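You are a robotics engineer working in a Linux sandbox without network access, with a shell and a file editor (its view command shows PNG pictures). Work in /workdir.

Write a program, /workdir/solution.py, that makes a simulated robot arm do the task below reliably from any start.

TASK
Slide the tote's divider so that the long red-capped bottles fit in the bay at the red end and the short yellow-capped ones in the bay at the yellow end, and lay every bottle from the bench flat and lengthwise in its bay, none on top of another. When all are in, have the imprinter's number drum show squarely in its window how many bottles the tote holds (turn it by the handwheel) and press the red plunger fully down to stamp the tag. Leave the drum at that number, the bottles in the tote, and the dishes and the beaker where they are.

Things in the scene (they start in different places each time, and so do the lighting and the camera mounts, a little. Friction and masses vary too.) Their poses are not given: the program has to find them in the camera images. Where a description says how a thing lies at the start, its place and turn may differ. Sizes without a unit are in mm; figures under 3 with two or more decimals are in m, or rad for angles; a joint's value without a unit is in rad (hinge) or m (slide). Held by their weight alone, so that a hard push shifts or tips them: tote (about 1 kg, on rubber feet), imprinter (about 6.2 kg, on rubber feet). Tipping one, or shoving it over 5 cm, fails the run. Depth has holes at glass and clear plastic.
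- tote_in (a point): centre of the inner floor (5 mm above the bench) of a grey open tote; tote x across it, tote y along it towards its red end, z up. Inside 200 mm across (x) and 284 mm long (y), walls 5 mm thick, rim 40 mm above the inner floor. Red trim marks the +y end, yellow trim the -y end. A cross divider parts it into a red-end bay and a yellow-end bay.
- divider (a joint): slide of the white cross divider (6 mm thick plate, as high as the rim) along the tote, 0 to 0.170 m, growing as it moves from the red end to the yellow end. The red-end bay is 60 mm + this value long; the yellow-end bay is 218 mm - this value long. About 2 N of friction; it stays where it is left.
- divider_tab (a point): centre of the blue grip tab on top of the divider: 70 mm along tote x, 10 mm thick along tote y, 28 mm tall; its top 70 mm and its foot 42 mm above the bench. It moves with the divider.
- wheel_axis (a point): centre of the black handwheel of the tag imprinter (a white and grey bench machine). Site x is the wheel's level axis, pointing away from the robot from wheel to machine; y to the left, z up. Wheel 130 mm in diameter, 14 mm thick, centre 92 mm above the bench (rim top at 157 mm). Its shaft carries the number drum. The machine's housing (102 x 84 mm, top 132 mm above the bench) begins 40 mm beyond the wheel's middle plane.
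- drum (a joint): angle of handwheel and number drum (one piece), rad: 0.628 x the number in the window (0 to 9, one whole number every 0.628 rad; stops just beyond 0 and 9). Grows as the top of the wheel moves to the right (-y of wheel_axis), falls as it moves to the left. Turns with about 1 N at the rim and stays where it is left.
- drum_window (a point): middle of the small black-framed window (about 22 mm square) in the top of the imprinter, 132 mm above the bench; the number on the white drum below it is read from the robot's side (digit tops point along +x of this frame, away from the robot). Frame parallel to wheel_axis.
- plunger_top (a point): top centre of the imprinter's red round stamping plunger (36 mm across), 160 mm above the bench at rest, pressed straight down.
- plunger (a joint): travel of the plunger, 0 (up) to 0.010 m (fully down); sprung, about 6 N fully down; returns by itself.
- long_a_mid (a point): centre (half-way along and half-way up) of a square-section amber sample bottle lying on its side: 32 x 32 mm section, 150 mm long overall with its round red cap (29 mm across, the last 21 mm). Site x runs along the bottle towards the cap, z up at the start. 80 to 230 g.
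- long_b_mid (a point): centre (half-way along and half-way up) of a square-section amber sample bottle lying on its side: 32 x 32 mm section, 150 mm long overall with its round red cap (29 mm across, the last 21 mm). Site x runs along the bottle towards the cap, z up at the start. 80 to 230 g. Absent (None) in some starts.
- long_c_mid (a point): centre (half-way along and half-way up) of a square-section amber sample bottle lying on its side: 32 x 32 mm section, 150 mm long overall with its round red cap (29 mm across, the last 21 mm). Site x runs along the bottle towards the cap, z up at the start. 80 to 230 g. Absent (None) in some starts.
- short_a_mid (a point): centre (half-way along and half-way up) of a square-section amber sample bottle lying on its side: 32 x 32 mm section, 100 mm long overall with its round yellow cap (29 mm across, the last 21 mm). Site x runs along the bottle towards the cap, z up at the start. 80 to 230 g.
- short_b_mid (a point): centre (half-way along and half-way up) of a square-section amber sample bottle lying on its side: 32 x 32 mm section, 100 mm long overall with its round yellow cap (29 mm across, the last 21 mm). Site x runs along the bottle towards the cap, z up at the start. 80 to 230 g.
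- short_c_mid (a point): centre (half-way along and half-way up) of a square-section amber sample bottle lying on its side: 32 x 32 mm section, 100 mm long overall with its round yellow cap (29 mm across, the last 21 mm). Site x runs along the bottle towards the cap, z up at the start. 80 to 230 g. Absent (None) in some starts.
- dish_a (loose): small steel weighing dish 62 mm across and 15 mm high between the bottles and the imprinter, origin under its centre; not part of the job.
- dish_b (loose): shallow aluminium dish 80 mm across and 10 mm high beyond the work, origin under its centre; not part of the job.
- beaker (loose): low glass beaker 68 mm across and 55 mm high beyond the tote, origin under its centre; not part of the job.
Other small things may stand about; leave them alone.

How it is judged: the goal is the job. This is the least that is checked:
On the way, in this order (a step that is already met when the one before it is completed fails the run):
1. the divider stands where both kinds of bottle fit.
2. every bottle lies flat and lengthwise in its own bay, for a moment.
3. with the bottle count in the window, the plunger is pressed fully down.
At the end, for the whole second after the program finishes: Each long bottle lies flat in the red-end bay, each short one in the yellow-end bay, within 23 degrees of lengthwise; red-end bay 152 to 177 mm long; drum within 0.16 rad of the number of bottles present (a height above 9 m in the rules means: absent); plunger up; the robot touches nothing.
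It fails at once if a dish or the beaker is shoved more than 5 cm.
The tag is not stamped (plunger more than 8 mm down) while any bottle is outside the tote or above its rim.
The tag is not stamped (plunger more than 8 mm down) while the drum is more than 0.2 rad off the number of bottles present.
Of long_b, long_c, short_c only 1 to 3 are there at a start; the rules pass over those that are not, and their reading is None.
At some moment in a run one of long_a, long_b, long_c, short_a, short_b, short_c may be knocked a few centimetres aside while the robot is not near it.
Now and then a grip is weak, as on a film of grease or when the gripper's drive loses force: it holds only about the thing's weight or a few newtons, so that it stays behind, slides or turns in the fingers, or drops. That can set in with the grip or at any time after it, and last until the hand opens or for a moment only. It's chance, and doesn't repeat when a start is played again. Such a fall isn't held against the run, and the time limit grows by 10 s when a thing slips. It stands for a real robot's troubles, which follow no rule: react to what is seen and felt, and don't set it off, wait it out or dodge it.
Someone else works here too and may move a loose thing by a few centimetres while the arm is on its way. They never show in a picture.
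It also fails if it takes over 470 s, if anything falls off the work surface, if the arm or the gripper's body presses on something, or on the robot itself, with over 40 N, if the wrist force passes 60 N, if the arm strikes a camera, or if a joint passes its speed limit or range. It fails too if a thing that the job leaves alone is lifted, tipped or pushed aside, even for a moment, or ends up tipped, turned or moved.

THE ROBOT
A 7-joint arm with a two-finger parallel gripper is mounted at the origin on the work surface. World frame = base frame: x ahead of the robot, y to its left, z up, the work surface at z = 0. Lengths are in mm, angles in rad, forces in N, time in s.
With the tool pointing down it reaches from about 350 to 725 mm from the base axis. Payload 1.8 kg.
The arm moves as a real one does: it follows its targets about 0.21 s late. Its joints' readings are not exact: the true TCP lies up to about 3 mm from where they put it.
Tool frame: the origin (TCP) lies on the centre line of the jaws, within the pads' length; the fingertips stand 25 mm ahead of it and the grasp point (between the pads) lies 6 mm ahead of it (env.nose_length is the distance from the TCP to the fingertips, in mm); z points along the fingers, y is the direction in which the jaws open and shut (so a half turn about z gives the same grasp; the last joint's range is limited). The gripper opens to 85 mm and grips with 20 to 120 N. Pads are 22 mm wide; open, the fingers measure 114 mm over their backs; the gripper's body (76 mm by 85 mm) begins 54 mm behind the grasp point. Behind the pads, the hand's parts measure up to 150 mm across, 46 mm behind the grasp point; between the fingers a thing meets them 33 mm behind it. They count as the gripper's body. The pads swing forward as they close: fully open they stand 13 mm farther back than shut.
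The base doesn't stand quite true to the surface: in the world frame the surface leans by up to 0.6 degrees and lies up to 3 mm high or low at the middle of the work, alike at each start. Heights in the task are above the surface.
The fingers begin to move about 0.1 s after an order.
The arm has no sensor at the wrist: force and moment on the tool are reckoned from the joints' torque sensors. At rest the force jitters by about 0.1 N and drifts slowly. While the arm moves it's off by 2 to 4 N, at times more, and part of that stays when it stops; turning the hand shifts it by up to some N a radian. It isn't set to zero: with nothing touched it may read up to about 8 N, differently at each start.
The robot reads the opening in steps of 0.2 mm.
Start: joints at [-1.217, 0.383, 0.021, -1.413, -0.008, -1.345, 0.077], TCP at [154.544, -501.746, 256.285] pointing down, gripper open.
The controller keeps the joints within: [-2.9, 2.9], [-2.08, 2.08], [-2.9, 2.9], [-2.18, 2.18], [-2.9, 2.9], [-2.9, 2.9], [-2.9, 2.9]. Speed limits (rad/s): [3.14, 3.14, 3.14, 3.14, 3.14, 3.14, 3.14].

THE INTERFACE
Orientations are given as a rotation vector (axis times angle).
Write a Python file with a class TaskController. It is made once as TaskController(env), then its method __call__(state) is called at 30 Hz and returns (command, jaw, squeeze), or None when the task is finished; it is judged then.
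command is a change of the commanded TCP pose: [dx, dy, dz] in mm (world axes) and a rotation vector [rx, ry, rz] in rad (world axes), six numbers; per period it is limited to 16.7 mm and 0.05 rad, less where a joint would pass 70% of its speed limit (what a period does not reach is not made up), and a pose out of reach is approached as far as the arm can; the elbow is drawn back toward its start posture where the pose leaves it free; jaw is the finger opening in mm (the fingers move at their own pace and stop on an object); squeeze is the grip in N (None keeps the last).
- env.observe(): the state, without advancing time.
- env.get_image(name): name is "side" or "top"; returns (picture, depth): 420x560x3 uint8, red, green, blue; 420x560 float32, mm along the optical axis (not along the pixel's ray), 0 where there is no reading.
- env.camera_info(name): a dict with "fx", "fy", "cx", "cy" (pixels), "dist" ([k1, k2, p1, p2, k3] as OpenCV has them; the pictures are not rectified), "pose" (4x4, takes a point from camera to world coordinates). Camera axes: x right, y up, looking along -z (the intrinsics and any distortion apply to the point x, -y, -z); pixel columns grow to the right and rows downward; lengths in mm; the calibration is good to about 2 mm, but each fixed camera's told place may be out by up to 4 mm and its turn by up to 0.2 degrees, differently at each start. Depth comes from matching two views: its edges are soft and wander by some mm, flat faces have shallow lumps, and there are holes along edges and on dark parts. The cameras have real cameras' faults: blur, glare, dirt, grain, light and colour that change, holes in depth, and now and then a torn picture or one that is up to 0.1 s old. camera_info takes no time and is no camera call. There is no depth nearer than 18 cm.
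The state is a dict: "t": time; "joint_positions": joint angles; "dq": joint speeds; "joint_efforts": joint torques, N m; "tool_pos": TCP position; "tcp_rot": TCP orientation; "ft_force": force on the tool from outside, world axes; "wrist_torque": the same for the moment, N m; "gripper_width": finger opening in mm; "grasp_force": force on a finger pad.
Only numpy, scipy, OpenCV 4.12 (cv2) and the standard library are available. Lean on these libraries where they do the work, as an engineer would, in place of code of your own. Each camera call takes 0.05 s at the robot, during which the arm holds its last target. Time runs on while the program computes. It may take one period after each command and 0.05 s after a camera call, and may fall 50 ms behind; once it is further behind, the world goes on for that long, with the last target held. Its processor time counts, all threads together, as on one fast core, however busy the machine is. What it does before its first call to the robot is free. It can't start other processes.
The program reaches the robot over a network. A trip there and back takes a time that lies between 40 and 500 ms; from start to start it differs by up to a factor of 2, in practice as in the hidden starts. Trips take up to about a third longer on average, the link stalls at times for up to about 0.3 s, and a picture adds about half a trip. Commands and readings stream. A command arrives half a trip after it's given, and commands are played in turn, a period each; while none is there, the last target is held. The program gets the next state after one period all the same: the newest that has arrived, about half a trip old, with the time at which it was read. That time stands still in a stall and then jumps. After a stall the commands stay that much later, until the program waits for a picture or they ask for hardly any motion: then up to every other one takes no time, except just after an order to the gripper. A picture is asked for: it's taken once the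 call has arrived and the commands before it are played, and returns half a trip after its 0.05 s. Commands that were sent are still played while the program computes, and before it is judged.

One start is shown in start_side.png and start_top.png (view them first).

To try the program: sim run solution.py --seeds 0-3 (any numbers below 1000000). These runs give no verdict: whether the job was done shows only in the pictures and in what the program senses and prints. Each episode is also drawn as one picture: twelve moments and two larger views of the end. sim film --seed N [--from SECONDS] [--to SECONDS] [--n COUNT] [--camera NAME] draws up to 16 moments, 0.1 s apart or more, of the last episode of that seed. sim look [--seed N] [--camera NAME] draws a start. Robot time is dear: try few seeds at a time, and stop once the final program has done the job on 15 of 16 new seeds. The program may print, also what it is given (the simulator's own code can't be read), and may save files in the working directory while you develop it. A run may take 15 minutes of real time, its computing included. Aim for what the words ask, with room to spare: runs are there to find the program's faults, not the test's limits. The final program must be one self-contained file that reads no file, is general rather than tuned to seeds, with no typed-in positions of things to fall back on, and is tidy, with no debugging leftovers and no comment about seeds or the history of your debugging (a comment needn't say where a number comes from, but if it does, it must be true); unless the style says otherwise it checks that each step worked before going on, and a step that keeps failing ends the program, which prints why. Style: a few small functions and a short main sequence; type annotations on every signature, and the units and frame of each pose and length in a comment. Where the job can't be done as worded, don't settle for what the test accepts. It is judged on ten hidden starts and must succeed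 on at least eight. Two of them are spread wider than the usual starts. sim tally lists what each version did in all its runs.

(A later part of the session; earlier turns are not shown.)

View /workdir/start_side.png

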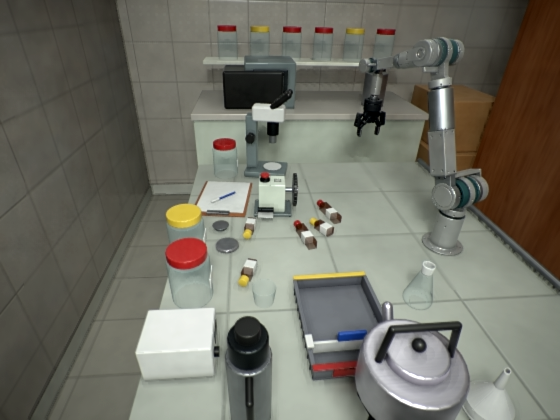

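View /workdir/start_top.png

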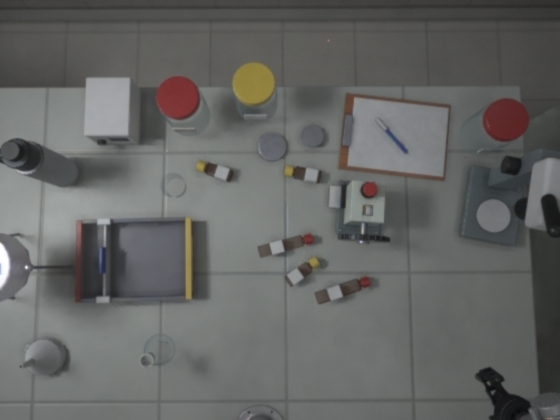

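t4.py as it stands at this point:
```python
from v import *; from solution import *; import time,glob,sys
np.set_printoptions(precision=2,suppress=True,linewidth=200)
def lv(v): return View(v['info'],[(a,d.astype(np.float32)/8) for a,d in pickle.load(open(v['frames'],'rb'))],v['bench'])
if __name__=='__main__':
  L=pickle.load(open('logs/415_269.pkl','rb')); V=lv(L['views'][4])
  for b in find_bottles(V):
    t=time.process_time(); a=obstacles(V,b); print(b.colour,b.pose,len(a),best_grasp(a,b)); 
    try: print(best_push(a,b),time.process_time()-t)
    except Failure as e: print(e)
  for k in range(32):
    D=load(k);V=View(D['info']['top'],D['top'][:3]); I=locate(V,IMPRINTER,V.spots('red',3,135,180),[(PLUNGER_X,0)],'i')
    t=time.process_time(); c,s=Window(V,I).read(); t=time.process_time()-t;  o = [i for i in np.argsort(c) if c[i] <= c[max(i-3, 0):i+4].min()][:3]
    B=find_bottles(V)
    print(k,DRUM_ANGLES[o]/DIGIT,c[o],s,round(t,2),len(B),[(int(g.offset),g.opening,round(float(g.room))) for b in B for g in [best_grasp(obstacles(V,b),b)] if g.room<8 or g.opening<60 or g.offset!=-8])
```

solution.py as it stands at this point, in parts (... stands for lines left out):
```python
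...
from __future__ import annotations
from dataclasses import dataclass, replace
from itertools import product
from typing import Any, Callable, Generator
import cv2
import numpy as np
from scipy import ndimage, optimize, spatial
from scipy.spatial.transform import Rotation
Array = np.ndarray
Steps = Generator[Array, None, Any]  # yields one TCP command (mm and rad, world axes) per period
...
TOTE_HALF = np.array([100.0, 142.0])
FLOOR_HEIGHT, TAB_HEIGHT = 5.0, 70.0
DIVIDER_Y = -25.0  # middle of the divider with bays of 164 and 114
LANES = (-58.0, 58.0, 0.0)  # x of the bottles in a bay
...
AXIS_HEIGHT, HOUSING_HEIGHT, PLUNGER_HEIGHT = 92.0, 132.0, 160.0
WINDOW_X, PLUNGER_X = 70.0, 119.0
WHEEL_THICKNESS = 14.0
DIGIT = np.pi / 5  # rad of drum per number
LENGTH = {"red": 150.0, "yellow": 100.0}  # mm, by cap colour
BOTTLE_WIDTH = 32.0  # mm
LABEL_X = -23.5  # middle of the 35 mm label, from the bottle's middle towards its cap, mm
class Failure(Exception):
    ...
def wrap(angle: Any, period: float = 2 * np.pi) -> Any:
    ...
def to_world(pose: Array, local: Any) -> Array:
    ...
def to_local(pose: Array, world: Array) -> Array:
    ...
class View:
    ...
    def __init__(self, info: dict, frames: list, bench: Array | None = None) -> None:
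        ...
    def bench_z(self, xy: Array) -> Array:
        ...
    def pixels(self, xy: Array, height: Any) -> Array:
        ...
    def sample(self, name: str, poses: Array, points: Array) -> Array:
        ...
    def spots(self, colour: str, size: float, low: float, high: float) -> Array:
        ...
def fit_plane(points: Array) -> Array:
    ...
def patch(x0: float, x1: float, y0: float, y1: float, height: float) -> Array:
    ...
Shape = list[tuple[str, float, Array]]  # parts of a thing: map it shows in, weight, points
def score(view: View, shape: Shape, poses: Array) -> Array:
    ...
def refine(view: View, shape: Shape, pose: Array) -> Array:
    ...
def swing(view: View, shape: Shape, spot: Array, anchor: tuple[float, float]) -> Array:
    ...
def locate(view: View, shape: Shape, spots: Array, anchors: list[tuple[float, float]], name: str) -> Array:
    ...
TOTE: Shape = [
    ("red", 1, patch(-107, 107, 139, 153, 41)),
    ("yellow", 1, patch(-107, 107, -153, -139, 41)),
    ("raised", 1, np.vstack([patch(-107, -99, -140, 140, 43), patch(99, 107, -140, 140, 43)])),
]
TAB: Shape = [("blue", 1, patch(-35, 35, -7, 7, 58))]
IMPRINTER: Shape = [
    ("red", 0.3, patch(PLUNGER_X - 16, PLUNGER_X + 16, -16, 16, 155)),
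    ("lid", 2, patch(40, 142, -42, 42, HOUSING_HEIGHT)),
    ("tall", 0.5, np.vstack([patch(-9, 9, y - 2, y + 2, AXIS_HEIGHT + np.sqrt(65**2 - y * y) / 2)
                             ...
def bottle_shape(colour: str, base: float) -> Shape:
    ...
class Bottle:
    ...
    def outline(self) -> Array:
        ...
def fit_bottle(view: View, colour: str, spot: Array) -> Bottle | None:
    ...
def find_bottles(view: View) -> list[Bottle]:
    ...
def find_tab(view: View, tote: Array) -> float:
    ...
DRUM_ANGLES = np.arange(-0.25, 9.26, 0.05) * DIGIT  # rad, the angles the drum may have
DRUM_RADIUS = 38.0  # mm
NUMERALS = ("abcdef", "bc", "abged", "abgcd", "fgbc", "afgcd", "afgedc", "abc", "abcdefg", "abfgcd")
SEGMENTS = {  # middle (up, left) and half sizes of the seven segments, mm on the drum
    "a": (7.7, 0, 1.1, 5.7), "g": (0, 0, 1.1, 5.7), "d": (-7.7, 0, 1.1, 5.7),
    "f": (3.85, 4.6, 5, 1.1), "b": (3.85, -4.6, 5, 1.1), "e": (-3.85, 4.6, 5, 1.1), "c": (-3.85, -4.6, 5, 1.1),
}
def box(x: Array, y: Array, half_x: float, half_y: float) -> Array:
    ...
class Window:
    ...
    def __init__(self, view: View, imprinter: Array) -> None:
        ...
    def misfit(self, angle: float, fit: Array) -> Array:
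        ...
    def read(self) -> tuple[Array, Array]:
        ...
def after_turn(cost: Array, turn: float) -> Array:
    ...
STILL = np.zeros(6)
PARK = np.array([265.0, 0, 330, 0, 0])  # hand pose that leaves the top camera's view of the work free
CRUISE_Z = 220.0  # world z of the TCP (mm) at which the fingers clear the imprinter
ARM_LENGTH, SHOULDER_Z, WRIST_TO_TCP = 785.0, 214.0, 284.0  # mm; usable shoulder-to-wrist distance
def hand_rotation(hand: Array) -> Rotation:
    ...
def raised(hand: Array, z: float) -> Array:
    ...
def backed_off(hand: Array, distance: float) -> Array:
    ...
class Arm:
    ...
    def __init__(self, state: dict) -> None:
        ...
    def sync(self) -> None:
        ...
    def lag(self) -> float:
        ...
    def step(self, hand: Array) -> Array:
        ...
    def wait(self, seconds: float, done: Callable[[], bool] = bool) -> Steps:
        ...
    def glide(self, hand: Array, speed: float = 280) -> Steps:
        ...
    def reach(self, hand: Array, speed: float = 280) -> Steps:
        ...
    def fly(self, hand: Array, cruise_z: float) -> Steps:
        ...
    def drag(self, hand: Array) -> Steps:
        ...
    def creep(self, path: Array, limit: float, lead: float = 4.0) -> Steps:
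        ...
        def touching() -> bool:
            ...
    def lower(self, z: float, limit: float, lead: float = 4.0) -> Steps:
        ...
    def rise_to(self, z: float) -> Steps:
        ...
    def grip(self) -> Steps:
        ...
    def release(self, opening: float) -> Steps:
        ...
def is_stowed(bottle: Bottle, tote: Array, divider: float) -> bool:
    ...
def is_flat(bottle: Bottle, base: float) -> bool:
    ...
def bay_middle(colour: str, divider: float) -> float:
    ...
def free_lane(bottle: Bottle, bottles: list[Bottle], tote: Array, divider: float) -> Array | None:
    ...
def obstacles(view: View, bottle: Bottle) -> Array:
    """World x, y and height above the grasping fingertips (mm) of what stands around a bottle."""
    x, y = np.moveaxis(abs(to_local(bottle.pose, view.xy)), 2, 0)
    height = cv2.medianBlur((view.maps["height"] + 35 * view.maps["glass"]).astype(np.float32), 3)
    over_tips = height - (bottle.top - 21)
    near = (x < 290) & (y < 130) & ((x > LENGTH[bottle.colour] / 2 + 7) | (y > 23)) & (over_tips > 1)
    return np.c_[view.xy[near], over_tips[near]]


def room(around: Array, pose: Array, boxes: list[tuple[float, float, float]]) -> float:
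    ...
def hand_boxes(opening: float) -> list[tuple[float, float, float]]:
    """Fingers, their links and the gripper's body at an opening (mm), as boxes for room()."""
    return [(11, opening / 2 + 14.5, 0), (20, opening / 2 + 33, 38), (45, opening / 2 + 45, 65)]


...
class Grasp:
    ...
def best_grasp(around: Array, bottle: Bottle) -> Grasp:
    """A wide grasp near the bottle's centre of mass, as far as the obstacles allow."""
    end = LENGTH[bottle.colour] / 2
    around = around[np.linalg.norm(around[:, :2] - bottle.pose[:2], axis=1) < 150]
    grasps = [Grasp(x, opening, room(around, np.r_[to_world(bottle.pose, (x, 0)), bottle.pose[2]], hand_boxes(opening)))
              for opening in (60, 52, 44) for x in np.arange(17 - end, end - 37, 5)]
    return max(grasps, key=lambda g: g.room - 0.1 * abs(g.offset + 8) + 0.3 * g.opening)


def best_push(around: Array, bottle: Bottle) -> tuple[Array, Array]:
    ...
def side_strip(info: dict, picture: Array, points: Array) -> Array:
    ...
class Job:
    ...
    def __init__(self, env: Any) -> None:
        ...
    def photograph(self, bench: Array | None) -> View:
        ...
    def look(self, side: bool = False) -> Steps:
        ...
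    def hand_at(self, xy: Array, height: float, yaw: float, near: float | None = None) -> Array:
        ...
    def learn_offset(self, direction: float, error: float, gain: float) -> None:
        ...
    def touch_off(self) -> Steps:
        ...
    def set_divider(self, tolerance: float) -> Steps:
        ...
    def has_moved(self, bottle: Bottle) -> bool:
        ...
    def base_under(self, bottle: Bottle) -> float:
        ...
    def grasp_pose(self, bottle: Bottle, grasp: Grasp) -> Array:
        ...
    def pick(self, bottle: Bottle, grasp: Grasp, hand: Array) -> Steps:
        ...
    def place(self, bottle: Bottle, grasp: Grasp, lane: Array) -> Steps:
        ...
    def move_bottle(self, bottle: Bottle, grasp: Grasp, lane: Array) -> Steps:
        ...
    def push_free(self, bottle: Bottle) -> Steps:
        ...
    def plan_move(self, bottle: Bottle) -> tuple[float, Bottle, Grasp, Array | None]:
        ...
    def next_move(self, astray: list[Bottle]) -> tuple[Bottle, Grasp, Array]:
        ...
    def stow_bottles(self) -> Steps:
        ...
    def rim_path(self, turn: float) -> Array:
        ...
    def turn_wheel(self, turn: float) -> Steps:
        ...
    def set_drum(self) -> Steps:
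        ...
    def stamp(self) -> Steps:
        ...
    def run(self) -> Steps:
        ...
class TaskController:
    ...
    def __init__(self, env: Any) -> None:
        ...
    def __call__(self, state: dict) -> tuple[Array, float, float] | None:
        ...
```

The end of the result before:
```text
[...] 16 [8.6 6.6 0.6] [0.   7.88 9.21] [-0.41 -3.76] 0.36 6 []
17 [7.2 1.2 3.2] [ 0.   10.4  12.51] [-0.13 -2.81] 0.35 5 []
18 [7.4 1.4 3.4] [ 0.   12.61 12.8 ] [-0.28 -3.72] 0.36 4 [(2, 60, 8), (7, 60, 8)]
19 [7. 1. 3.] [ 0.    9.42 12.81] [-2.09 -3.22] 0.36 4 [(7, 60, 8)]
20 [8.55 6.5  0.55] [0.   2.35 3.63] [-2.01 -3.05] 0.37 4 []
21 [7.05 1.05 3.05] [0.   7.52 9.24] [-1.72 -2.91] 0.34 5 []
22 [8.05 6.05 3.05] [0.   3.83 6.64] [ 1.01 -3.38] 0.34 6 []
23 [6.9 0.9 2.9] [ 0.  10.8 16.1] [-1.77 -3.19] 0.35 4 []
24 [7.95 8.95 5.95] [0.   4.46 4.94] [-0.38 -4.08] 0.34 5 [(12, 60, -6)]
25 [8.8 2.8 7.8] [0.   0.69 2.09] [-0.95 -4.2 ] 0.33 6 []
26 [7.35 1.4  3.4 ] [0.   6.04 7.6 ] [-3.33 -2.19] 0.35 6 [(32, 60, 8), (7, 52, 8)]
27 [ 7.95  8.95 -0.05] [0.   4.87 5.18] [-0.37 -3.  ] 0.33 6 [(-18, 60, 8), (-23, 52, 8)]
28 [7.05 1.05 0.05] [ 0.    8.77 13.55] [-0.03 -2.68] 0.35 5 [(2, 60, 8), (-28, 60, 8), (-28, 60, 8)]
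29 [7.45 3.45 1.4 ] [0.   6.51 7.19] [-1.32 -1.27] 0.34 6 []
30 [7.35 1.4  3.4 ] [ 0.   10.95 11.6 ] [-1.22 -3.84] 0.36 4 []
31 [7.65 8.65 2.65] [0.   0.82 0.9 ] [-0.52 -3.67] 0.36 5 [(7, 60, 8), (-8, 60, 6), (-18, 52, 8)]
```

```bash
cd /workdir; cat > t5.py <<'E'
from t4 import *
o=[]
for k in (24,26,28,10,7,5):
    D=load(k);V=View(D['info']['top'],D['top'][:3]); B=find_bottles(V)
    h=cv2.medianBlur(V.maps['height'].astype(np.float32),3); g=cv2.medianBlur(V.maps['glass'].astype(np.float32),3)
    im=np.dstack([g*255,(h>13)*255,(h>9)*150]).astype(np.uint8)
    o.append(cv2.resize(im[130:340,150:440],None,fx=2,fy=2,interpolation=cv2.INTER_NEAREST))
cv2.imwrite('m.png',np.vstack([np.hstack(o[:3]),np.hstack(o[3:])]))
E
python3 t5.py
```

View /workdir/m.png

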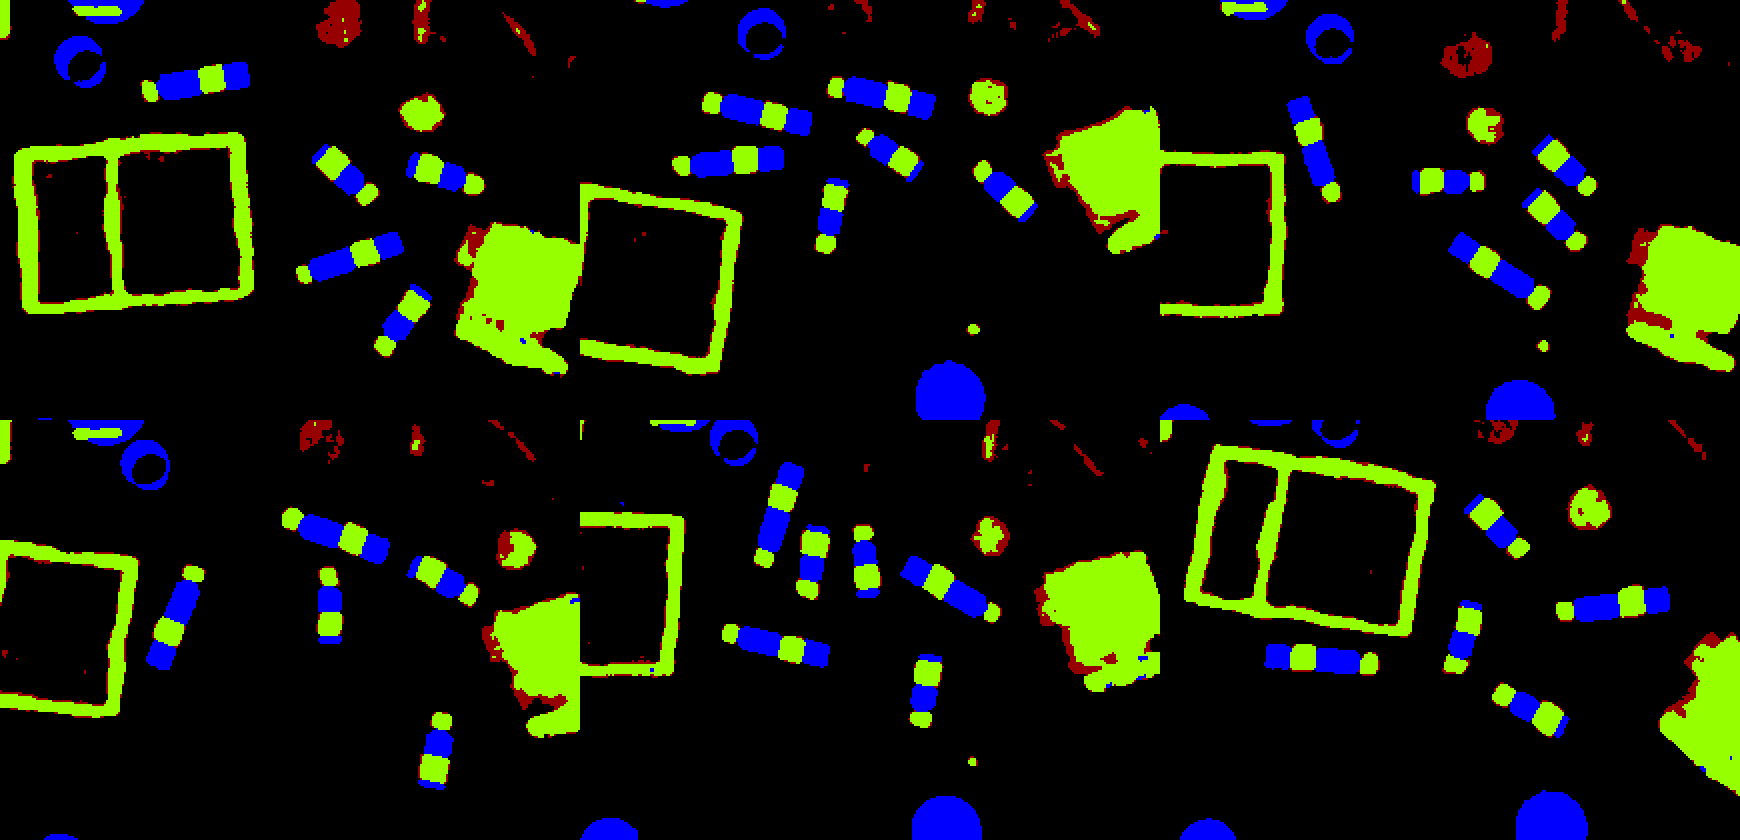

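```bash
cd /workdir; cat > t5.py <<'E'
from t4 import *
D=load(24);V=View(D['info']['top'],D['top'][:3]); B=find_bottles(V)
for b in B:
    a=obstacles(V,b); g=best_grasp(a,b)
    if g.room<0:
        print(b,g); l=to_local(b.pose,a); m=(abs(l[:,0])<70)&(abs(l[:,1])<85); print(np.c_[l,a[:,2]][m].round().tolist())
E
python3 t5.py
```

```text
Bottle(colour='yellow', pose=array([ 383.74, -209.35,    2.52]), top=33.33129540316126, pitch=0.02128270484498588, quality=np.float64(1.7653794218061483)) Grasp(offset=np.float64(12.0), opening=60, room=np.float64(-6.137267059772682))
[[-70.0, -85.0, 23.0], [-68.0, -83.0, 23.0], [-69.0, -81.0, 23.0], [-64.0, -84.0, 23.0], [-65.0, -82.0, 23.0], [-67.0, -79.0, 23.0], [-69.0, -77.0, 23.0], [-60.0, -84.0, 19.0], [-62.0, -82.0, 23.0], [-63.0, -80.0, 23.0], [-65.0, -78.0, 23.0], [-66.0, -76.0, 23.0], [-68.0, -73.0, 23.0], [-69.0, -71.0, 23.0], [-57.0, -84.0, 19.0], [-59.0, -81.0, 23.0], [-61.0, -79.0, 23.0], [-63.0, -76.0, 23.0], [-64.0, -74.0, 23.0], [-66.0, -72.0, 23.0], [-67.0, -70.0, 23.0], [-69.0, -68.0, 23.0], [-53.0, -84.0, 20.0], [-54.0, -82.0, 17.0], [-56.0, -80.0, 18.0], [-59.0, -77.0, 23.0], [-60.0, -75.0, 23.0], [-62.0, -73.0, 23.0], [-63.0, -70.0, 23.0], [-65.0, -68.0, 23.0], [-67.0, -66.0, 23.0], [-68.0, -64.0, 23.0], [-70.0, -62.0, 23.0], [-50.0, -83.0, 19.0], [-52.0, -81.0, 18.0], [-54.0, -78.0, 18.0], [-57.0, -75.0, 23.0], [-58.0, -73.0, 23.0], [-60.0, -71.0, 23.0], [-61.0, -69.0, 23.0], [-63.0, -67.0, 23.0], [-64.0, -65.0, 23.0], [-66.0, -62.0, 23.0], [-68.0, -60.0, 23.0], [-69.0, -58.0, 23.0], [-47.0, -83.0, 20.0], [-48.0, -81.0, 19.0], [-50.0, -79.0, 18.0], [-52.0, -77.0, 17.0], [-53.0, -75.0, 18.0], [-56.0, -72.0, 23.0], [-57.0, -70.0, 23.0], [-59.0, -67.0, 23.0], [-61.0, -65.0, 23.0], [-62.0, -63.0, 23.0], [-64.0, -61.0, 23.0], [-65.0, -59.0, 23.0], [-67.0, -56.0, 23.0], [-68.0, -54.0, 23.0], [-43.0, -84.0, 17.0], [-45.0, -82.0, 18.0], [-46.0, -80.0, 18.0], [-48.0, -78.0, 18.0], [-49.0, -75.0, 17.0], [-51.0, -73.0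, 18.0], [-54.0, -70.0, 23.0], [-55.0, -68.0, 23.0], [-57.0, -66.0, 23.0], [-58.0, -64.0, 23.0], [-60.0, -61.0, 23.0], [-62.0, -59.0, 23.0], [-40.0, -85.0, 16.0], [-41.0, -82.0, 16.0], [-43.0, -80.0, 16.0], [-44.0, -78.0, 16.0], [-46.0, -76.0, 16.0], [-47.0, -74.0, 14.0], [-49.0, -71.0, 14.0], [-52.0, -69.0, 14.0], [-53.0, -67.0, 23.0], [-55.0, -64.0, 23.0], [-38.0, -83.0, 15.0], [-39.0, -81.0, 14.0], [-41.0, -79.0, 15.0], [-42.0, -77.0, 13.0], [-44.0, -74.0, 12.0], [-46.0, -72.0, 10.0], [-48.0, -69.0, 6.0], [-50.0, -67.0, 3.0], [-34.0, -83.0, 12.0], [-36.0, -81.0, 11.0], [-37.0, -79.0, 9.0], [-39.0, -77.0, 9.0], [-41.0, -75.0, 8.0], [-43.0, -72.0, 3.0], [-30.0, -84.0, 8.0], [-33.0, -81.0, 3.0], [-34.0, -79.0, 1.0], [-69.0, 56.0, 1.0], [-67.0, 58.0, 1.0], [-69.0, 60.0, 1.0], [-65.0, 59.0, 1.0], [-66.0, 61.0, 1.0], [-68.0, 64.0, 1.0], [-70.0, 66.0, 1.0], [-64.0, 63.0, 1.0], [-66.0, 65.0, 1.0], [-69.0, 70.0, 2.0], [-70.0, 71.0, 5.0], [-62.0, 64.0, 1.0], [-64.0, 67.0, 1.0], [-67.0, 71.0, 2.0], [-68.0, 73.0, 2.0], [-69.0, 75.0, 4.0], [-58.0, 64.0, 1.0], [-60.0, 66.0, 2.0], [-61.0, 68.0, 2.0], [-65.0, 73.0, 2.0], [-66.0, 75.0, 2.0], [-67.0, 76.0, 2.0], [-69.0, 79.0, 2.0], [-53.0, 60.0, 1.0], [-54.0, 63.0, 1.0], [-56.0, 66.0, 1.0], [-58.0, 67.0, 2.0], [-59.0, 69.0, 1.0], [-62.0, 74.0, 2.0], [-64.0, 76.0, 2.0], [-65.0, 78.0, 2.0], [-67.0, 80.0, 1.0], [-68.0, 83.0, 1.0], [-51.0, 62.0, 1.0], [-52.0, 65.0, 1.0], [-54.0, 66.0, 2.0], [-55.0, 68.0, 2.0], [-60.0, 75.0, 2.0], [-61.0, 77.0, 2.0], [-63.0, 80.0, 3.0], [-64.0, 81.0, 2.0], [-66.0, 84.0, 1.0], [-49.0, 64.0, 2.0], [-50.0, 66.0, 2.0], [-52.0, 69.0, 2.0], [-53.0, 70.0, 2.0], [-59.0, 79.0, 2.0], [-61.0, 81.0, 3.0], [-62.0, 83.0, 2.0], [-45.0, 64.0, 1.0], [-46.0, 65.0, 2.0], [-48.0, 67.0, 2.0], [-49.0, 70.0, 3.0], [-51.0, 72.0, 3.0], [-52.0, 74.0, 3.0], [-54.0, 76.0, 3.0], [-56.0, 78.0, 3.0], [-57.0, 81.0, 3.0], [-59.0, 82.0, 2.0], [-60.0, 85.0, 2.0], [-43.0, 65.0, 2.0], [-44.0, 66.0, 6.0], [-45.0, 68.0, 8.0], [-46.0, 69.0, 11.0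], [-47.0, 71.0, 13.0], [-49.0, 73.0, 13.0], [-51.0, 76.0, 9.0], [-53.0, 78.0, 9.0], [-55.0, 81.0, 5.0], [-57.0, 84.0, 3.0], [-39.0, 64.0, 1.0], [-40.0, 64.0, 11.0], [-39.0, 63.0, 30.0], [-40.0, 64.0, 30.0], [-45.0, 72.0, 23.0], [-46.0, 74.0, 23.0], [-48.0, 76.0, 23.0], [-47.0, 74.0, 23.0], [-49.0, 77.0, 23.0], [-51.0, 79.0, 23.0], [-53.0, 82.0, 20.0], [-54.0, 85.0, 16.0], [-36.0, 63.0, 11.0], [-35.0, 62.0, 30.0], [-35.0, 60.0, 49.0], [-36.0, 60.0, 65.0], [-36.0, 61.0, 70.0], [-38.0, 63.0, 70.0], [-46.0, 78.0, 30.0], [-47.0, 80.0, 23.0], [-49.0, 82.0, 23.0], [-50.0, 84.0, 23.0], [-48.0, 78.0, 23.0], [-50.0, 81.0, 23.0], [-33.0, 64.0, 19.0], [-32.0, 60.0, 49.0], [-31.0, 57.0, 65.0], [-32.0, 58.0, 83.0], [-33.0, 59.0, 91.0], [-34.0, 60.0, 94.0], [-35.0, 62.0, 94.0], [-37.0, 64.0, 94.0], [-38.0, 66.0, 93.0], [-40.0, 69.0, 91.0], [-42.0, 72.0, 87.0], [-30.0, 64.0, 26.0], [-29.0, 60.0, 54.0], [-28.0, 58.0, 77.0], [-29.0, 57.0, 88.0], [-30.0, 59.0, 94.0], [-31.0, 60.0, 97.0], [-32.0, 61.0, 102.0], [-33.0, 63.0, 106.0], [-35.0, 64.0, 107.0], [-36.0, 67.0, 108.0], [-38.0, 69.0, 107.0], [-39.0, 71.0, 104.0], [-41.0, 75.0, 97.0], [-44.0, 79.0, 89.0], [-28.0, 65.0, 26.0], [-27.0, 62.0, 54.0], [-27.0, 60.0, 69.0], [-27.0, 60.0, 83.0], [-28.0, 61.0, 93.0], [-29.0, 61.0, 100.0], [-30.0, 62.0, 105.0], [-31.0, 64.0, 107.0], [-32.0, 65.0, 109.0], [-33.0, 66.0, 114.0], [-35.0, 69.0, 115.0], [-36.0, 70.0, 115.0], [-38.0, 73.0, 112.0], [-40.0, 76.0, 109.0], [-42.0, 79.0, 104.0], [-44.0, 82.0, 96.0], [-26.0, 68.0, 11.0], [-27.0, 67.0, 26.0], [-26.0, 65.0, 54.0], [-27.0, 65.0, 69.0], [-27.0, 65.0, 82.0], [-28.0, 65.0, 90.0], [-29.0, 65.0, 100.0], [-29.0, 66.0, 106.0], [-30.0, 67.0, 109.0], [-32.0, 68.0, 114.0], [-33.0, 69.0, 116.0], [-34.0, 71.0, 118.0], [-35.0, 73.0, 119.0], [-36.0, 74.0, 121.0], [-38.0, 76.0, 122.0], [-40.0, 79.0, 119.0], [-42.0, 83.0, 111.0], [-27.0, 73.0, 11.0], [-27.0, 73.0, 25.0], [-28.0, 73.0, 36.0], [-28.0, 72.0, 51.0], [-28.0, 71.0, 64.0], [-29.0, 71.0, 77.0], [-29.0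, 71.0, 88.0], [-30.0, 71.0, 98.0], [-30.0, 71.0, 107.0], [-31.0, 71.0, 114.0], [-32.0, 73.0, 118.0], [-33.0, 74.0, 120.0], [-34.0, 75.0, 122.0], [-36.0, 77.0, 124.0], [-37.0, 79.0, 125.0], [-39.0, 81.0, 124.0], [-40.0, 84.0, 122.0], [-28.0, 80.0, 7.0], [-28.0, 79.0, 20.0], [-29.0, 79.0, 30.0], [-29.0, 79.0, 43.0], [-29.0, 78.0, 60.0], [-29.0, 75.0, 85.0], [-30.0, 75.0, 92.0], [-30.0, 75.0, 104.0], [-31.0, 75.0, 112.0], [-32.0, 76.0, 116.0], [-33.0, 77.0, 120.0], [-34.0, 78.0, 125.0], [-35.0, 80.0, 125.0], [-36.0, 81.0, 126.0], [-37.0, 83.0, 129.0], [-30.0, 82.0, 67.0], [-31.0, 82.0, 74.0], [-30.0, 81.0, 93.0], [-31.0, 80.0, 106.0], [-31.0, 80.0, 113.0], [-32.0, 81.0, 118.0], [-33.0, 82.0, 125.0], [-34.0, 83.0, 126.0], [-35.0, 84.0, 129.0]]
```

```bash
cd /workdir; python3 - <<'E'
s=open('solution.py').read()
def rep(a,b):
    global s
    assert s.count(a)==1,(s.count(a),a); s=s.replace(a,b)
rep("(45, opening / 2 + 45, 65)]","(20, 52 + 0.28 * opening, 55), (44, 44, 70)]")
rep("Fingers, their links and the gripper's body","Fingers, links, knuckles and body of the gripper")
rep("g.room - 0.1 * abs(g.offset + 8) + 0.3 * g.opening","g.room + 3 * min(g.room - 3, 0) - 0.25 * abs(g.offset + 8) + 0.3 * g.opening")
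rep("(bottle.top - 21)","(max(bottle.top, BOTTLE_WIDTH) - 21)")
open('solution.py','w').write(s)
E
python3 t4.py | cut -d']' -f4- | tr '\n' ' '; cat solution.py devtail.py > dev.py; time sim run dev.py --seeds 2-5 > o1.txt; cut -c1-200 o1.txt
```

```text
 a yellow-capped bottle can be neither grasped nor pushed free  a red-capped bottle can be neither grasped nor pushed free  a red-capped bottle can be neither grasped nor pushed free    0.68 6 [(17, 60, 8)]  0.66 6 []  0.66 4 []  0.66 4 [(-8, 52, 8), (-8, 60, 8)]  0.67 4 []  0.67 5 [(-8, 52, 6)]  0.65 6 []  0.66 6 [(2, 60, 8), (-18, 60, 8), (-3, 52, 7), (-3, 60, 7)]  0.66 4 [(-8, 60, 7)]  0.65 6 []  0.66 5 [(12, 52, 8), (2, 60, 7)]  0.66 6 []  0.66 6 [(-8, 52, 6)]  0.67 6 []  0.66 5 []  0.66 4 []  0.68 6 []  0.68 5 []  0.68 4 [(2, 60, 8), (7, 60, 8)]  0.67 4 []  0.68 4 []  0.67 5 []  0.66 6 []  0.67 4 []  0.66 5 [(2, 60, 8)]  0.65 6 []  0.66 6 [(-8, 44, 7), (2, 60, 5)]  0.65 6 [(-13, 60, 7), (-8, 44, 8)]  0.68 5 [(-3, 60, 7), (-28, 60, 8), (-28, 60, 8)]  0.67 6 []  0.67 4 []  0.68 5 [(2, 60, 7), (-8, 60, 6), (-8, 52, 7)] seed 2: ran (359.37 s, 7.53 s of it while the program computed)
  peaks (forces smoothed over 0.04 s; joint_speed as a share of its limit): {'wrist_N': 15.0, 'joint_speed': 0.6}; upsets: ['short_c knocked at 51.5 s', 'long_a was moved 19 mm at 66.8 s']
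  printed:
       2.2 start [634.47 136.09  -0.16] 56.5 [ 352.31 -372.47   -0.7 ] y(62,-204,-0.66|32,0.02) r(-19,-520,0.30|32,0.03) r(-156,-142,0.09|31,0.02) y(-176,-287,-0.32|30,0.07) y(-95,-183,1.47|30,0.04)
    id 634_136
       7.5    SYNC [265.   0. 330.   0.   0.] 4.689860708718803
      17.1    creep True dF [-3.09  1.32  7.89] z 30.3 lag 3.1
      17.1 touch [ 0.    0.   -5.57]
      36.9 look [634.4  136.04  -0.16] -25.0 [ 0.    0.   -5.57] y(61,-163,-0.65|33,0.01) r(-20,-479,0.29|31,0.02) y(-176,-245,-0.32|31,0.06) r(-156,-101,0.08|31,0.05) y(-95,-141,1.47|32,0.05)
      49.6 pick red [473.56 120.82  -1.65] off -43 open 52 room 7.8 True 31.752000000000002 22.7
      57.2 place [-58.  60.] True 31.752000000000002 22.0
      64.1 look [634.48 136.05  -0.16] -25.25 [-0.01 -0.05 -5.57] r*(-56,0,-0.02|36,0.01) r(-20,-479,0.29|32,0.01) y(-176,-246,-0.30|32,0.03) y(29,-135,-0.87|31,0.06) y(-95,-141,1.48|32,0.03)
      67.9    MOVED [0.42, 0.42]
      75.6 look [633.89 136.19  -0.16] -25.0 [-1.44  0.19 -5.57] r*(-56,0,-0.02|36,0.03) y(-175,-246,-0.33|31,0.06) r(-0,-486,0.29|31,0.01) y(30,-135,-0.84|30,0.04) y(-94,-142,1.47|31,0.05)
      79.5    still []
      87.4 pick red [ 564.06 -283.65    1.7 ] off -8 open 60 room 8.0 True 31.563000000000002 20.9
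      91.4 place [ 0. 60.] False 0.0 0.0
      98.9 look [634.1  136.07  -0.16] -25.0 [-1.44  0.19 -5.57] r*(-56,1,-0.02|34,0.06) y(-176,-246,-0.32|32,0.06) y(30,-135,-0.85|31,0.00) r(-7,-485,0.30|31,0.01) y(-95,-141,1.47|31,0.03)
     111.7 pick red [ 559.12 -282.62    1.7 ] off -8 open 60 room 8.0 True 31.563000000000002 24.3
     120.2 place [ 0. 60.] True 31.563000000000002 24.0
     127.3 look [634.02 136.01  -0.16] -25.25 [-1.44  0.19 -5.57] r*(1,1,-0.01|38,-0.02) r*(-55,0,-0.02|35,0.02) y(-176,-245,-0.32|32,0.04) y(30,-135,-0.85|30,0.05) y(-95,-141,1.47|30,0.07)
     139.5 pick yellow [ 407.39 -161.8     1.09] off -8 open 60 room 8.0 True 31.563000000000002 24.2
     143.1 place [-58.   -85.12] False 0.0 0.0
     150.7 look [634.07 136.08  -0.16] -25.25 [-2.17  0.31 -5.57] r*(1,0,-0.01|37,-0.00) r*(-56,0,-0.02|36,0.03) y(30,-135,-0.85|31,0.04) y(-178,-245,-0.33|30,0.09) y(-95,-141,1.49|32,0.03)
     162.7 pick yellow [ 404.46 -160.44    1.08] off -8 open 60 room 8.0 True 31.563000000000002 22.5
     170.9 place [-58.   -85.12] True 31.563000000000002 22.0
     177.8 look [634.12 136.11  -0.16] -25.25 [-2.17  0.31 -5.57] r*(1,1,0.00|36,0.02) y*(-58,0,0.02|37,-0.04) r*(-56,0,-0.02|35,0.05) y(30,-135,-0.85|31,0.02) y(-95,-141,1.48|31,0.05)
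     190.0 pick yellow [627.77 -85.67  -2.58] off -8 open 60 room 8.0 True 31.563000000000002 22.6
     198.1 place [  0.   -85.12] True 31.563000000000002 22.3
     205.0 look [634.05 136.24  -0.16] -25.5 [-2.24  0.32 -5.57] y*(-1,-1,0.02|38,0.02) y*(-58,0,0.02|38,-0.05) r*(1,1,-0.00|37,0.03) r*(-56,0,-0.02|35,0.03) y(-94,-142,1.48|32,0.05)
     216.8 pick yellow [503.93 -72.17   2.88] off -8 open 60 room 8.0 True 31.563000000000002 22.8
     226.3 place [ 58.   -85.25] True 31.563000000000002 22.5
     233.7 look [634.15 136.37  -0.16] -25.5 [-1.62  0.21 -5.57] y*(-1,-1,0.02|39,-0.04) y*(58,-1,-0.02|38,-0.03) r*(1,0,-0.01|37,0.01) y*(-58,0,0.02|37,-0.01) r*(-56,0,-0.02|35,0.03)
     233.7 read [7.95 8.95 5.95] [0.   2.67 4.48] [ 0.66 -2.83]
     250.4    creep False dF [-2.9  -2.57 -7.43] z 156.6 lag 1.2
     251.9 turn [ 350.71 -374.86   -0.7 ] -0.6 -0.6 [ 0.14 -1.11 -5.57]
     257.8 look [634.26 136.24  -0.16] -25.5 [ 0.14 -1.11 -5.57] y*(-58,0,0.01|38,-0.05) y*(-1,-1,0.01|38,-0.01) r*(1,1,-0.01|37,0.01) y*(58,-0,-0.02|37,0.02) r*(-56,0,-0.02|36,0.01)
     257.8 read [7.05 1.05 3.05] [ 0.    5.74 10.15] [ 0.92 -2.22]
     270.3    creep True dF [  1.83  -6.27 -14.2 ] z 167.7 lag 9.4
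     271.6 turn [ 350.72 -374.83   -0.69] -0.66 -0.25 [ 0.32 -1.25 -5.57]
     277.3 look [633.85 136.31  -0.16] -25.25 [ 0.32 -1.25 -5.57] y*(-1,-1,0.01|39,-0.02) y*(-58,0,0.02|37,-0.05) r*(1,0,-0.01|37,0.01) y*(58,-1,-0.02|37,-0.01) r*(-55,0,-0.02|36,0.03)
     277.3 read [6.65 7.65 8.65] [0.   5.34 5.9 ] [ 0.93 -2.62]
     289.5    creep True dF [ -1.89  -6.91 -13.18] z 167.7 lag 9.7
     290.9 turn [ 350.79 -374.92   -0.7 ] -0.41 -0.26 [ 0.26 -1.2  -5.57]
     296.6 look [634.01 136.27  -0.16] -25.25 [ 0.26 -1.2  -5.57] y*(-58,-0,0.02|38,-0.04) y*(-1,-1,0.01|39,-0.02) y*(58,-1,-0.02|38,0.02) r*(1,0,-0.00|38,-0.00) r*(-55,1,-0.02|35,0.03)
     296.6 read [6.25 8.25 5.25] [0.   2.61 5.03] [ 0.68 -2.9 ]
     309.9    creep False dF [  2.12  -3.77 -13.72] z 167.5 lag 0.7
     311.1 turn [ 350.93 -374.47   -0.7 ] -0.16 -0.16 [ 0.38 -1.3  -5.57]
     316.9 look [634.13 136.36  -0.16] -25.5 [ 0.38 -1.3  -5.57] y*(-1,-1,0.01|38,0.02) y*(58,-1,-0.01|38,-0.00) r*(1,1,-0.00|37,0.01) y*(-58,-0,0.02|36,-0.01) r*(-56,0,-0.02|36,0.02)
     316.9 read [6. 5. 8.] [0.   3.27 4.74] [ 0.75 -2.86]
     333.5    creep False dF [  0.29  -4.84 -13.1 ] z 154.9 lag 1.3
     334.9 turn [ 351.25 -374.15   -0.71] -0.63 -0.63 [ 0.37 -1.3  -5.57]
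     340.9 look [634.05 136.39  -0.16] -25.5 [ 0.37 -1.3  -5.57] y*(-1,-1,0.00|38,0.01) y*(58,-1,-0.02|37,-0.01) y*(-58,-0,0.02|38,-0.04) r*(1,1,-0.00|37,0.01) r*(-55,0,-0.02|36,0.02)
     340.9 read [5. 9. 6.] [0.   4.03 7.23] [ 0.78 -2.73]
     351.6    creep True dF [-1.54  0.51 11.96] z 180.6 lag 3.1
     357.4 look [634.13 136.36  -0.16] -25.5 [ 0.37 -1.3  -5.57] y*(-1,-1,0.01|39,0.00) r*(1,1,-0.00|37,-0.00) y*(58,-1,-0.03|35,0.03) r*(-55,0,-0.02|36,0.03) y*(-58,0,0.03|37,-0.03)
     357.4 stamped
    Done: 5 bottles stowed, tag stamped.
seed 3: ran (261.48 s, 6.3 s of it while the program computed)
  peaks (forces smoothed over 0.04 s; joint_speed as a share of its limit): {'wrist_N': 19.12, 'joint_speed': 0.58}; upsets: ['short_b knocked at 32.2 s', 'long_a was moved 25 mm at 37.1 s']
  printed:
       2.2 start [415.82 269.75   0.04] 46.0 [ 339.48 -410.06    0.32] r(185,-485,1.53|32,-0.03) r(154,-608,0.05|29,0.04) y(-0,-357,1.46|29,0.07) y(67,-156,1.30|29,0.07)
    id 415_269
       7.1    SYNC [265.   0. 330.   0.   0.] 4.63632528724836
      15.2    creep True dF [-4.65  0.26  7.23] z 30.2 lag 3.5
      15.2 touch [ 0.    0.   -1.67]
      35.2 look [412.81 271.69   0.03] -26.5 [ 0.    0.   -1.67] r(191,-449,1.55|32,-0.03) y(61,-84,-1.38|29,0.03) r(161,-572,0.06|30,0.02) y(5,-323,1.46|29,0.07)
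      47.3 pick red [ 589.39 -236.03   -1.48] off -8 open 60 room 8.0 True 31.563000000000002 24.3
      56.1 place [ 0.   59.25] True 31.563000000000002 21.0
      62.8 look [412.85 271.63   0.03] -29.0 [-0.05  1.72 -1.67] r*(1,5,0.02|35,0.04) y(62,-83,-1.39|30,0.02) r(179,-426,1.53|32,-0.02) y(6,-321,1.47|30,0.06)
      74.9 pick yellow [ 430.75 -136.4    -0.07] off -8 open 60 room 8.0 True 31.563000000000002 22.7
      83.5 place [ 58. -87.] True 31.563000000000002 22.3
      90.2 look [412.92 271.82   0.03] -29.25 [-0.97  1.69 -1.67] r*(1,4,0.01|38,0.03) y*(57,-4,0.02|38,-0.00) y(62,-83,-1.38|31,0.06) r(180,-426,1.53|30,0.01)
     101.8 pick red [603.16 -90.98  -0.02] off -8 open 60 room 8.0 True 31.563000000000002 22.0
     111.2 place [58.   57.88] True 31.563000000000002 21.6
     118.0 look [412.79 271.84   0.03] -29.25 [-0.15  1.72 -1.67] y*(57,-4,0.01|37,-0.01) r*(60,-2,-0.02|38,-0.01) r*(1,4,0.01|35,0.03) y(62,-83,-1.38|30,0.02)
     140.4 look [412.9  271.8    0.03] -29.25 [-1.66  1.67 -1.67] y*(57,-4,0.01|37,-0.01) r*(60,-2,-0.01|38,-0.00) r*(2,5,0.01|36,0.03) y(135,-77,1.56|33,-0.02)
     140.4 PUSHED yellow [479.55 103.84  -2.92]
     151.8 pick yellow [552.9  111.29   3.16] off -8 open 60 room 8.0 True 31.563000000000002 23.3
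     160.4 place [  0.   -87.12] True 31.563000000000002 23.0
     167.3 look [412.66 271.88   0.03] -26.75 [-1.66  1.67 -1.67] y*(57,-5,0.01|39,-0.02) r*(2,2,0.01|37,0.02) r*(60,-3,-0.02|38,-0.01) y*(-0,-3,-0.01|36,0.04)
     167.3 read [8. 6. 9.] [0.   3.28 5.33] [-1.82 -2.81]
     180.3    creep False dF [-4.71  3.78  3.09] z 168.7 lag 0.8
     181.7 turn [ 338.95 -414.24    0.33] -0.63 -0.63 [ 2.94  3.22 -1.67]
     186.1 look [412.81 271.82   0.03] -26.75 [ 2.94  3.22 -1.67] r*(60,-3,-0.02|38,-0.00) r*(1,3,0.01|36,0.04) y*(57,-5,0.01|38,-0.03) y*(-1,-3,-0.02|37,0.02)
     186.1 read [ 7.  1. -0.] [ 0.    5.95 10.79] [-1.64 -2.88]
     200.4 turn [ 338.98 -414.15    0.33] -0.63 -0.63 [ 3.13  3.28 -1.67]
     204.6 look [412.77 271.79   0.03] -26.5 [ 3.13  3.28 -1.67] y*(57,-5,0.01|38,-0.03) r*(2,3,0.01|36,0.03) r*(60,-3,-0.02|37,0.01) y*(-1,-3,-0.02|37,0.02)
     204.6 read [6.05 8.05 5.05] [0.   2.78 4.71] [-1.54 -3.49]
     218.4    creep False dF [-1.88  7.39  4.58] z 167.9 lag 0.7
     220.1 turn [ 338.84 -413.89    0.32] -0.66 -0.66 [ 3.24  3.32 -1.67]
     224.4 look [412.91 271.85   0.03] -26.75 [ 3.24  3.32 -1.67] y*(57,-5,0.01|38,-0.00) r*(60,-3,-0.01|38,-0.00) r*(1,4,0.01|36,0.04) y*(-0,-3,-0.00|36,0.03)
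     224.4 read [5. 6. 9.] [0.   5.39 6.31] [-1.57 -3.22]
     239.4 turn [ 339.   -414.28    0.33] -0.63 -0.63 [ 3.14  3.29 -1.67]
     243.8 look [413.   271.89   0.03] -26.75 [ 3.14  3.29 -1.67] r*(60,-3,-0.01|38,-0.01) r*(1,3,0.01|37,0.05) y*(57,-5,0.01|37,0.02) y*(-1,-3,-0.02|36,0.03)
     243.8 read [4. 1. 9.] [ 0.   12.04 12.2 ] [-1.56 -2.81]
     254.2    creep True dF [-0.42  2.83 14.87] z 179.8 lag 3.0
     259.6 look [413.09 271.78   0.03] -26.5 [ 3.14  3.29 -1.67] y*(56,-5,0.01|38,0.01) r*(1,3,0.01|36,0.04) r*(60,-3,-0.02|37,-0.02) y*(-1,-2,-0.02|37,0.02)
     259.6 stamped
    Done: 4 bottles stowed, tag stamped.
seed 4: ran (251.85 s, 5.17 s of it while the program computed)
  peaks (forces smoothed over 0.04 s; joint_speed as a share of its limit): {'wrist_N': 20.66, 'joint_speed': 0.56}
  printed:
       1.6 start [515.03 341.46   0.19] 72.5 [ 425.2  -361.74    0.18] r(-58,-564,1.33|32,-0.00) y(-11,-212,1.30|31,0.03) y(23,-337,-1.06|32,-0.01) y(-147,-176,0.60|33,-0.02)
    id 515_341
       6.5    SYNC [265.   0. 330.   0.   0.] 4.629711567986316
      13.6    creep True dF [-1.05  0.01  7.98] z 29.0 lag 3.3
      13.6 touch [0.   0.   3.51]
      31.8 look [514.78 341.44   0.2 ] -24.25 [0.   0.   3.51] y(-148,-127,0.59|33,0.02) y(22,-289,-1.06|31,-0.02) r(-60,-515,1.34|32,-0.01) y(-12,-164,1.29|31,0.02)
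      43.8 pick yellow [410.97 105.6   -0.78] off -8 open 60 room 8.0 True 31.563000000000002 23.3
      50.8 place [-58.   -84.62] True 31.563000000000002 22.8
      56.9 look [514.83 341.63   0.19] -24.5 [ 0.16 -0.81  3.51] y*(-57,0,-0.00|35,0.06) r(-59,-515,1.35|31,0.02) y(23,-289,-1.07|32,-0.01) y(-11,-164,1.29|28,0.06)
      67.3 pick yellow [608.81 -20.9    0.7 ] off -8 open 60 room 8.0 True 31.563000000000002 23.1
      75.0 place [  0.   -84.75] True 31.563000000000002 22.7
      81.4 look [514.74 341.58   0.19] -23.5 [-0.41 -0.92  3.51] y*(0,1,0.01|36,0.05) y*(-57,-0,0.00|35,0.02) r(-59,-516,1.34|32,0.01) y(-11,-164,1.30|31,0.01)
      91.6 pick yellow [551.38  95.98  -3.22] off -8 open 60 room 8.0 True 31.563000000000002 22.0
      95.1 place [ 58.   -84.25] False 0.0 0.0
     101.3 look [514.7  341.62   0.19] -23.5 [-0.44 -0.93  3.51] y*(-0,1,0.00|37,0.02) y*(-57,-0,0.01|35,0.08) r(-59,-516,1.35|31,0.02) y(-16,-167,1.31|30,-0.02)
     111.5 pick yellow [547.55  91.99   3.08] off -8 open 60 room 8.0 True 31.563000000000002 23.7
     115.3 place [ 58.   -84.25] False 0.0 0.0
     121.8 look [514.7  341.64   0.19] -23.5 [-0.44 -0.93  3.51] y*(-0,0,0.00|37,0.02) y*(-57,-0,0.01|36,0.05) r(-60,-516,1.34|32,0.02) y(-20,-169,1.32|30,-0.00)
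     131.9 pick yellow [544.19  88.84  -3.19] off -8 open 60 room 8.0 True 31.563000000000002 22.0
     139.6 place [ 58.   -84.25] True 31.563000000000002 21.6
     145.5 look [514.51 341.66   0.19] -23.5 [-0.44 -0.93  3.51] y*(58,-2,0.01|37,-0.01) y*(-0,0,-0.01|37,0.06) y*(-57,-0,0.01|36,0.04) r(-59,-516,1.34|31,0.02)
     156.1 pick red [ 544.28 -116.05    3.11] off -8 open 60 room 8.0 True 31.563000000000002 23.0
     164.6 place [-58.    60.75] True 31.563000000000002 22.5
     170.4 look [514.65 341.57   0.19] -23.75 [-0.21 -0.88  3.51] y*(57,-2,0.01|38,-0.00) y*(-0,0,-0.01|37,0.04) r*(-57,-0,0.00|35,0.01) y*(-57,-0,-0.01|36,0.03)
     170.4 read [7.2  1.15 0.15] [ 0.    6.69 12.49] [-1.38 -2.81]
     182.0    creep False dF [-4.79  5.94  2.19] z 149.0 lag 0.6
     183.1 turn [ 424.58 -364.84    0.18] -0.75 -0.75 [ 4.39 -0.06  3.51]
     187.3 look [514.76 341.61   0.19] -23.75 [ 4.39 -0.06  3.51] y*(57,-2,0.01|39,-0.00) y*(0,1,-0.01|35,0.05) r*(-57,-0,0.00|35,0.01) y*(-57,-0,0.01|36,0.04)
     187.3 read [5.95 7.95 4.95] [0.   3.77 6.1 ] [-1.35 -3.03]
     199.2    creep True dF [  0.84  -9.18 -12.85] z 160.8 lag 8.4
     200.4 turn [ 424.58 -364.46    0.18] -0.6 -0.58 [ 4.56 -0.03  3.51]
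     204.5 look [515.05 341.57   0.2 ] -23.25 [ 4.56 -0.03  3.51] y*(57,-2,0.00|37,0.00) y*(-1,1,0.00|36,0.05) y*(-58,-0,-0.01|37,0.02) r*(-57,-0,-0.00|35,0.01)
     204.5 read [5.05 9.05 6.05] [0.   4.51 5.38] [-1.61 -2.95]
     215.4    creep True dF [  1.77  -9.78 -13.46] z 160.9 lag 10.2
     216.6 turn [ 424.51 -364.45    0.18] -0.66 -0.59 [ 4.64 -0.01  3.51]
     220.7 look [514.76 341.54   0.19] -23.25 [ 4.64 -0.01  3.51] y*(57,-2,0.01|37,0.02) y*(-0,1,-0.01|37,0.02) y*(-57,-0,0.00|37,0.02) r*(-57,0,0.00|34,0.01)
     220.7 read [4.15 1.2  9.15] [ 0.    9.35 12.09] [-1.65 -2.99]
     231.6 turn [ 424.61 -365.13    0.19] -0.09 -0.09 [ 4.59 -0.02  3.51]
     235.5 look [514.88 341.55   0.19] -23.25 [ 4.59 -0.02  3.51] y*(57,-2,0.01|38,0.01) y*(-0,1,0.00|37,0.05) r*(-57,-0,0.00|35,0.02) y*(-57,-0,-0.00|37,0.03)
     235.5 read [4. 1. 9.] [ 0.   11.13 11.79] [-2.13 -3.1 ]
     245.1    creep True dF [-3.91  2.25 14.39] z 179.1 lag 3.2
     250.0 look [514.69 341.59   0.19] -23.5 [ 4.59 -0.02  3.51] y*(-0,1,-0.00|37,0.04) y*(58,-2,0.01|37,-0.01) r*(-57,-1,0.00|35,0.02) y*(-57,0,-0.01|35,0.06)
     250.0 stamped
    Done: 4 bottles stowed, tag stamped.
seed 5: ran (145.06 s, 2.65 s of it while the program computed)
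  peaks (forces smoothed over 0.04 s; joint_speed as a share of its limit): {'wrist_N': 13.84, 'joint_speed': 0.51}; upsets: ['short_b knocked at 54.2 s']
  printed:
       2.2 start [624.73 176.09  -0.09] 44.75 [ 398.94 -336.82   -0.  ] r(32,-458,1.14|33,0.01) y(79,-212,-0.61|32,-0.01) y(-193,-327,0.46|32,-0.02) r(-85,-354,-0.23|29,0.04)
    id 624_176
       7.3    SYNC [265.   0. 330.   0.   0.] 4.702647202188718
      15.2    creep True dF [-3.49 -1.18  7.42] z 30.1 lag 3.1
      15.2 touch [0.   0.   1.48]
      33.9 look [624.78 176.06  -0.09] -25.5 [0.   0.   1.48] y(79,-177,-0.61|32,-0.02) r(33,-424,1.14|32,0.02) r(-84,-319,-0.23|30,-0.01) y(-192,-291,0.48|33,-0.01)
      46.0 pick red [517.28 -74.91  -1.89] off -8 open 60 room 8.0 True 31.563000000000002 21.3
      54.3 place [-58.    59.75] True 31.563000000000002 20.9
      61.0 look [624.6  176.16  -0.09] -25.75 [0.05 0.5  1.48] r*(-55,2,-0.01|35,0.02) y(79,-177,-0.61|33,-0.03) r(32,-423,1.14|31,0.00) y(-175,-324,0.47|32,-0.00)
      73.2 pick yellow [ 414.73 -216.22    1.95] off 7 open 60 room 8.0 True 31.752000000000002 22.0
      81.1 place [-58.   -85.38] True 31.752000000000002 21.4
      88.1 look [624.72 176.1   -0.09] -25.5 [-2.23  0.7   1.48] y*(-58,-1,0.06|38,0.02) r*(-55,2,-0.01|35,0.03) y(79,-177,-0.62|33,-0.04) r(31,-423,1.13|33,-0.01)
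     100.0 pick yellow [680.59 -92.41   0.86] off -8 open 60 room 8.0 True 31.563000000000002 22.9
     108.0 place [  0.   -85.25] True 31.563000000000002 22.7
     114.8 look [624.83 176.24  -0.09] -25.25 [-2.28  0.7   1.48] r*(-55,2,-0.01|34,0.03) y*(-0,0,-0.01|37,-0.05) y*(-58,-1,0.06|35,0.07) r(32,-424,1.14|32,0.03)
     127.0 pick red [ 624.63 -189.16   -0.52] off -8 open 60 room 8.0 True 31.563000000000002 22.3
     136.2 place [ 0.   59.88] True 31.563000000000002 21.9
     143.1 look [624.87 176.13  -0.09] -26.0 [-2.2   0.7   1.48] y*(-0,1,-0.01|35,0.02) y*(-58,-1,0.04|36,0.07) r*(-55,2,-0.01|35,0.04) r*(1,-0,-0.00|34,0.05) r(-24,39,-0.66|31,0.19)
    Stopped: a red-capped bottle can be neither grasped nor pushed free.
seed 2 drawn, picture: /workdir/pics/film_41_2.png
seed 3 drawn, picture: /workdir/pics/film_41_3.png
seed 4 drawn, picture: /workdir/pics/film_41_4.png
seed 5 drawn, picture: /workdir/pics/film_41_5.png
4 run

real	6m56.163s
user	0m0.014s
sys	0m0.018s
```

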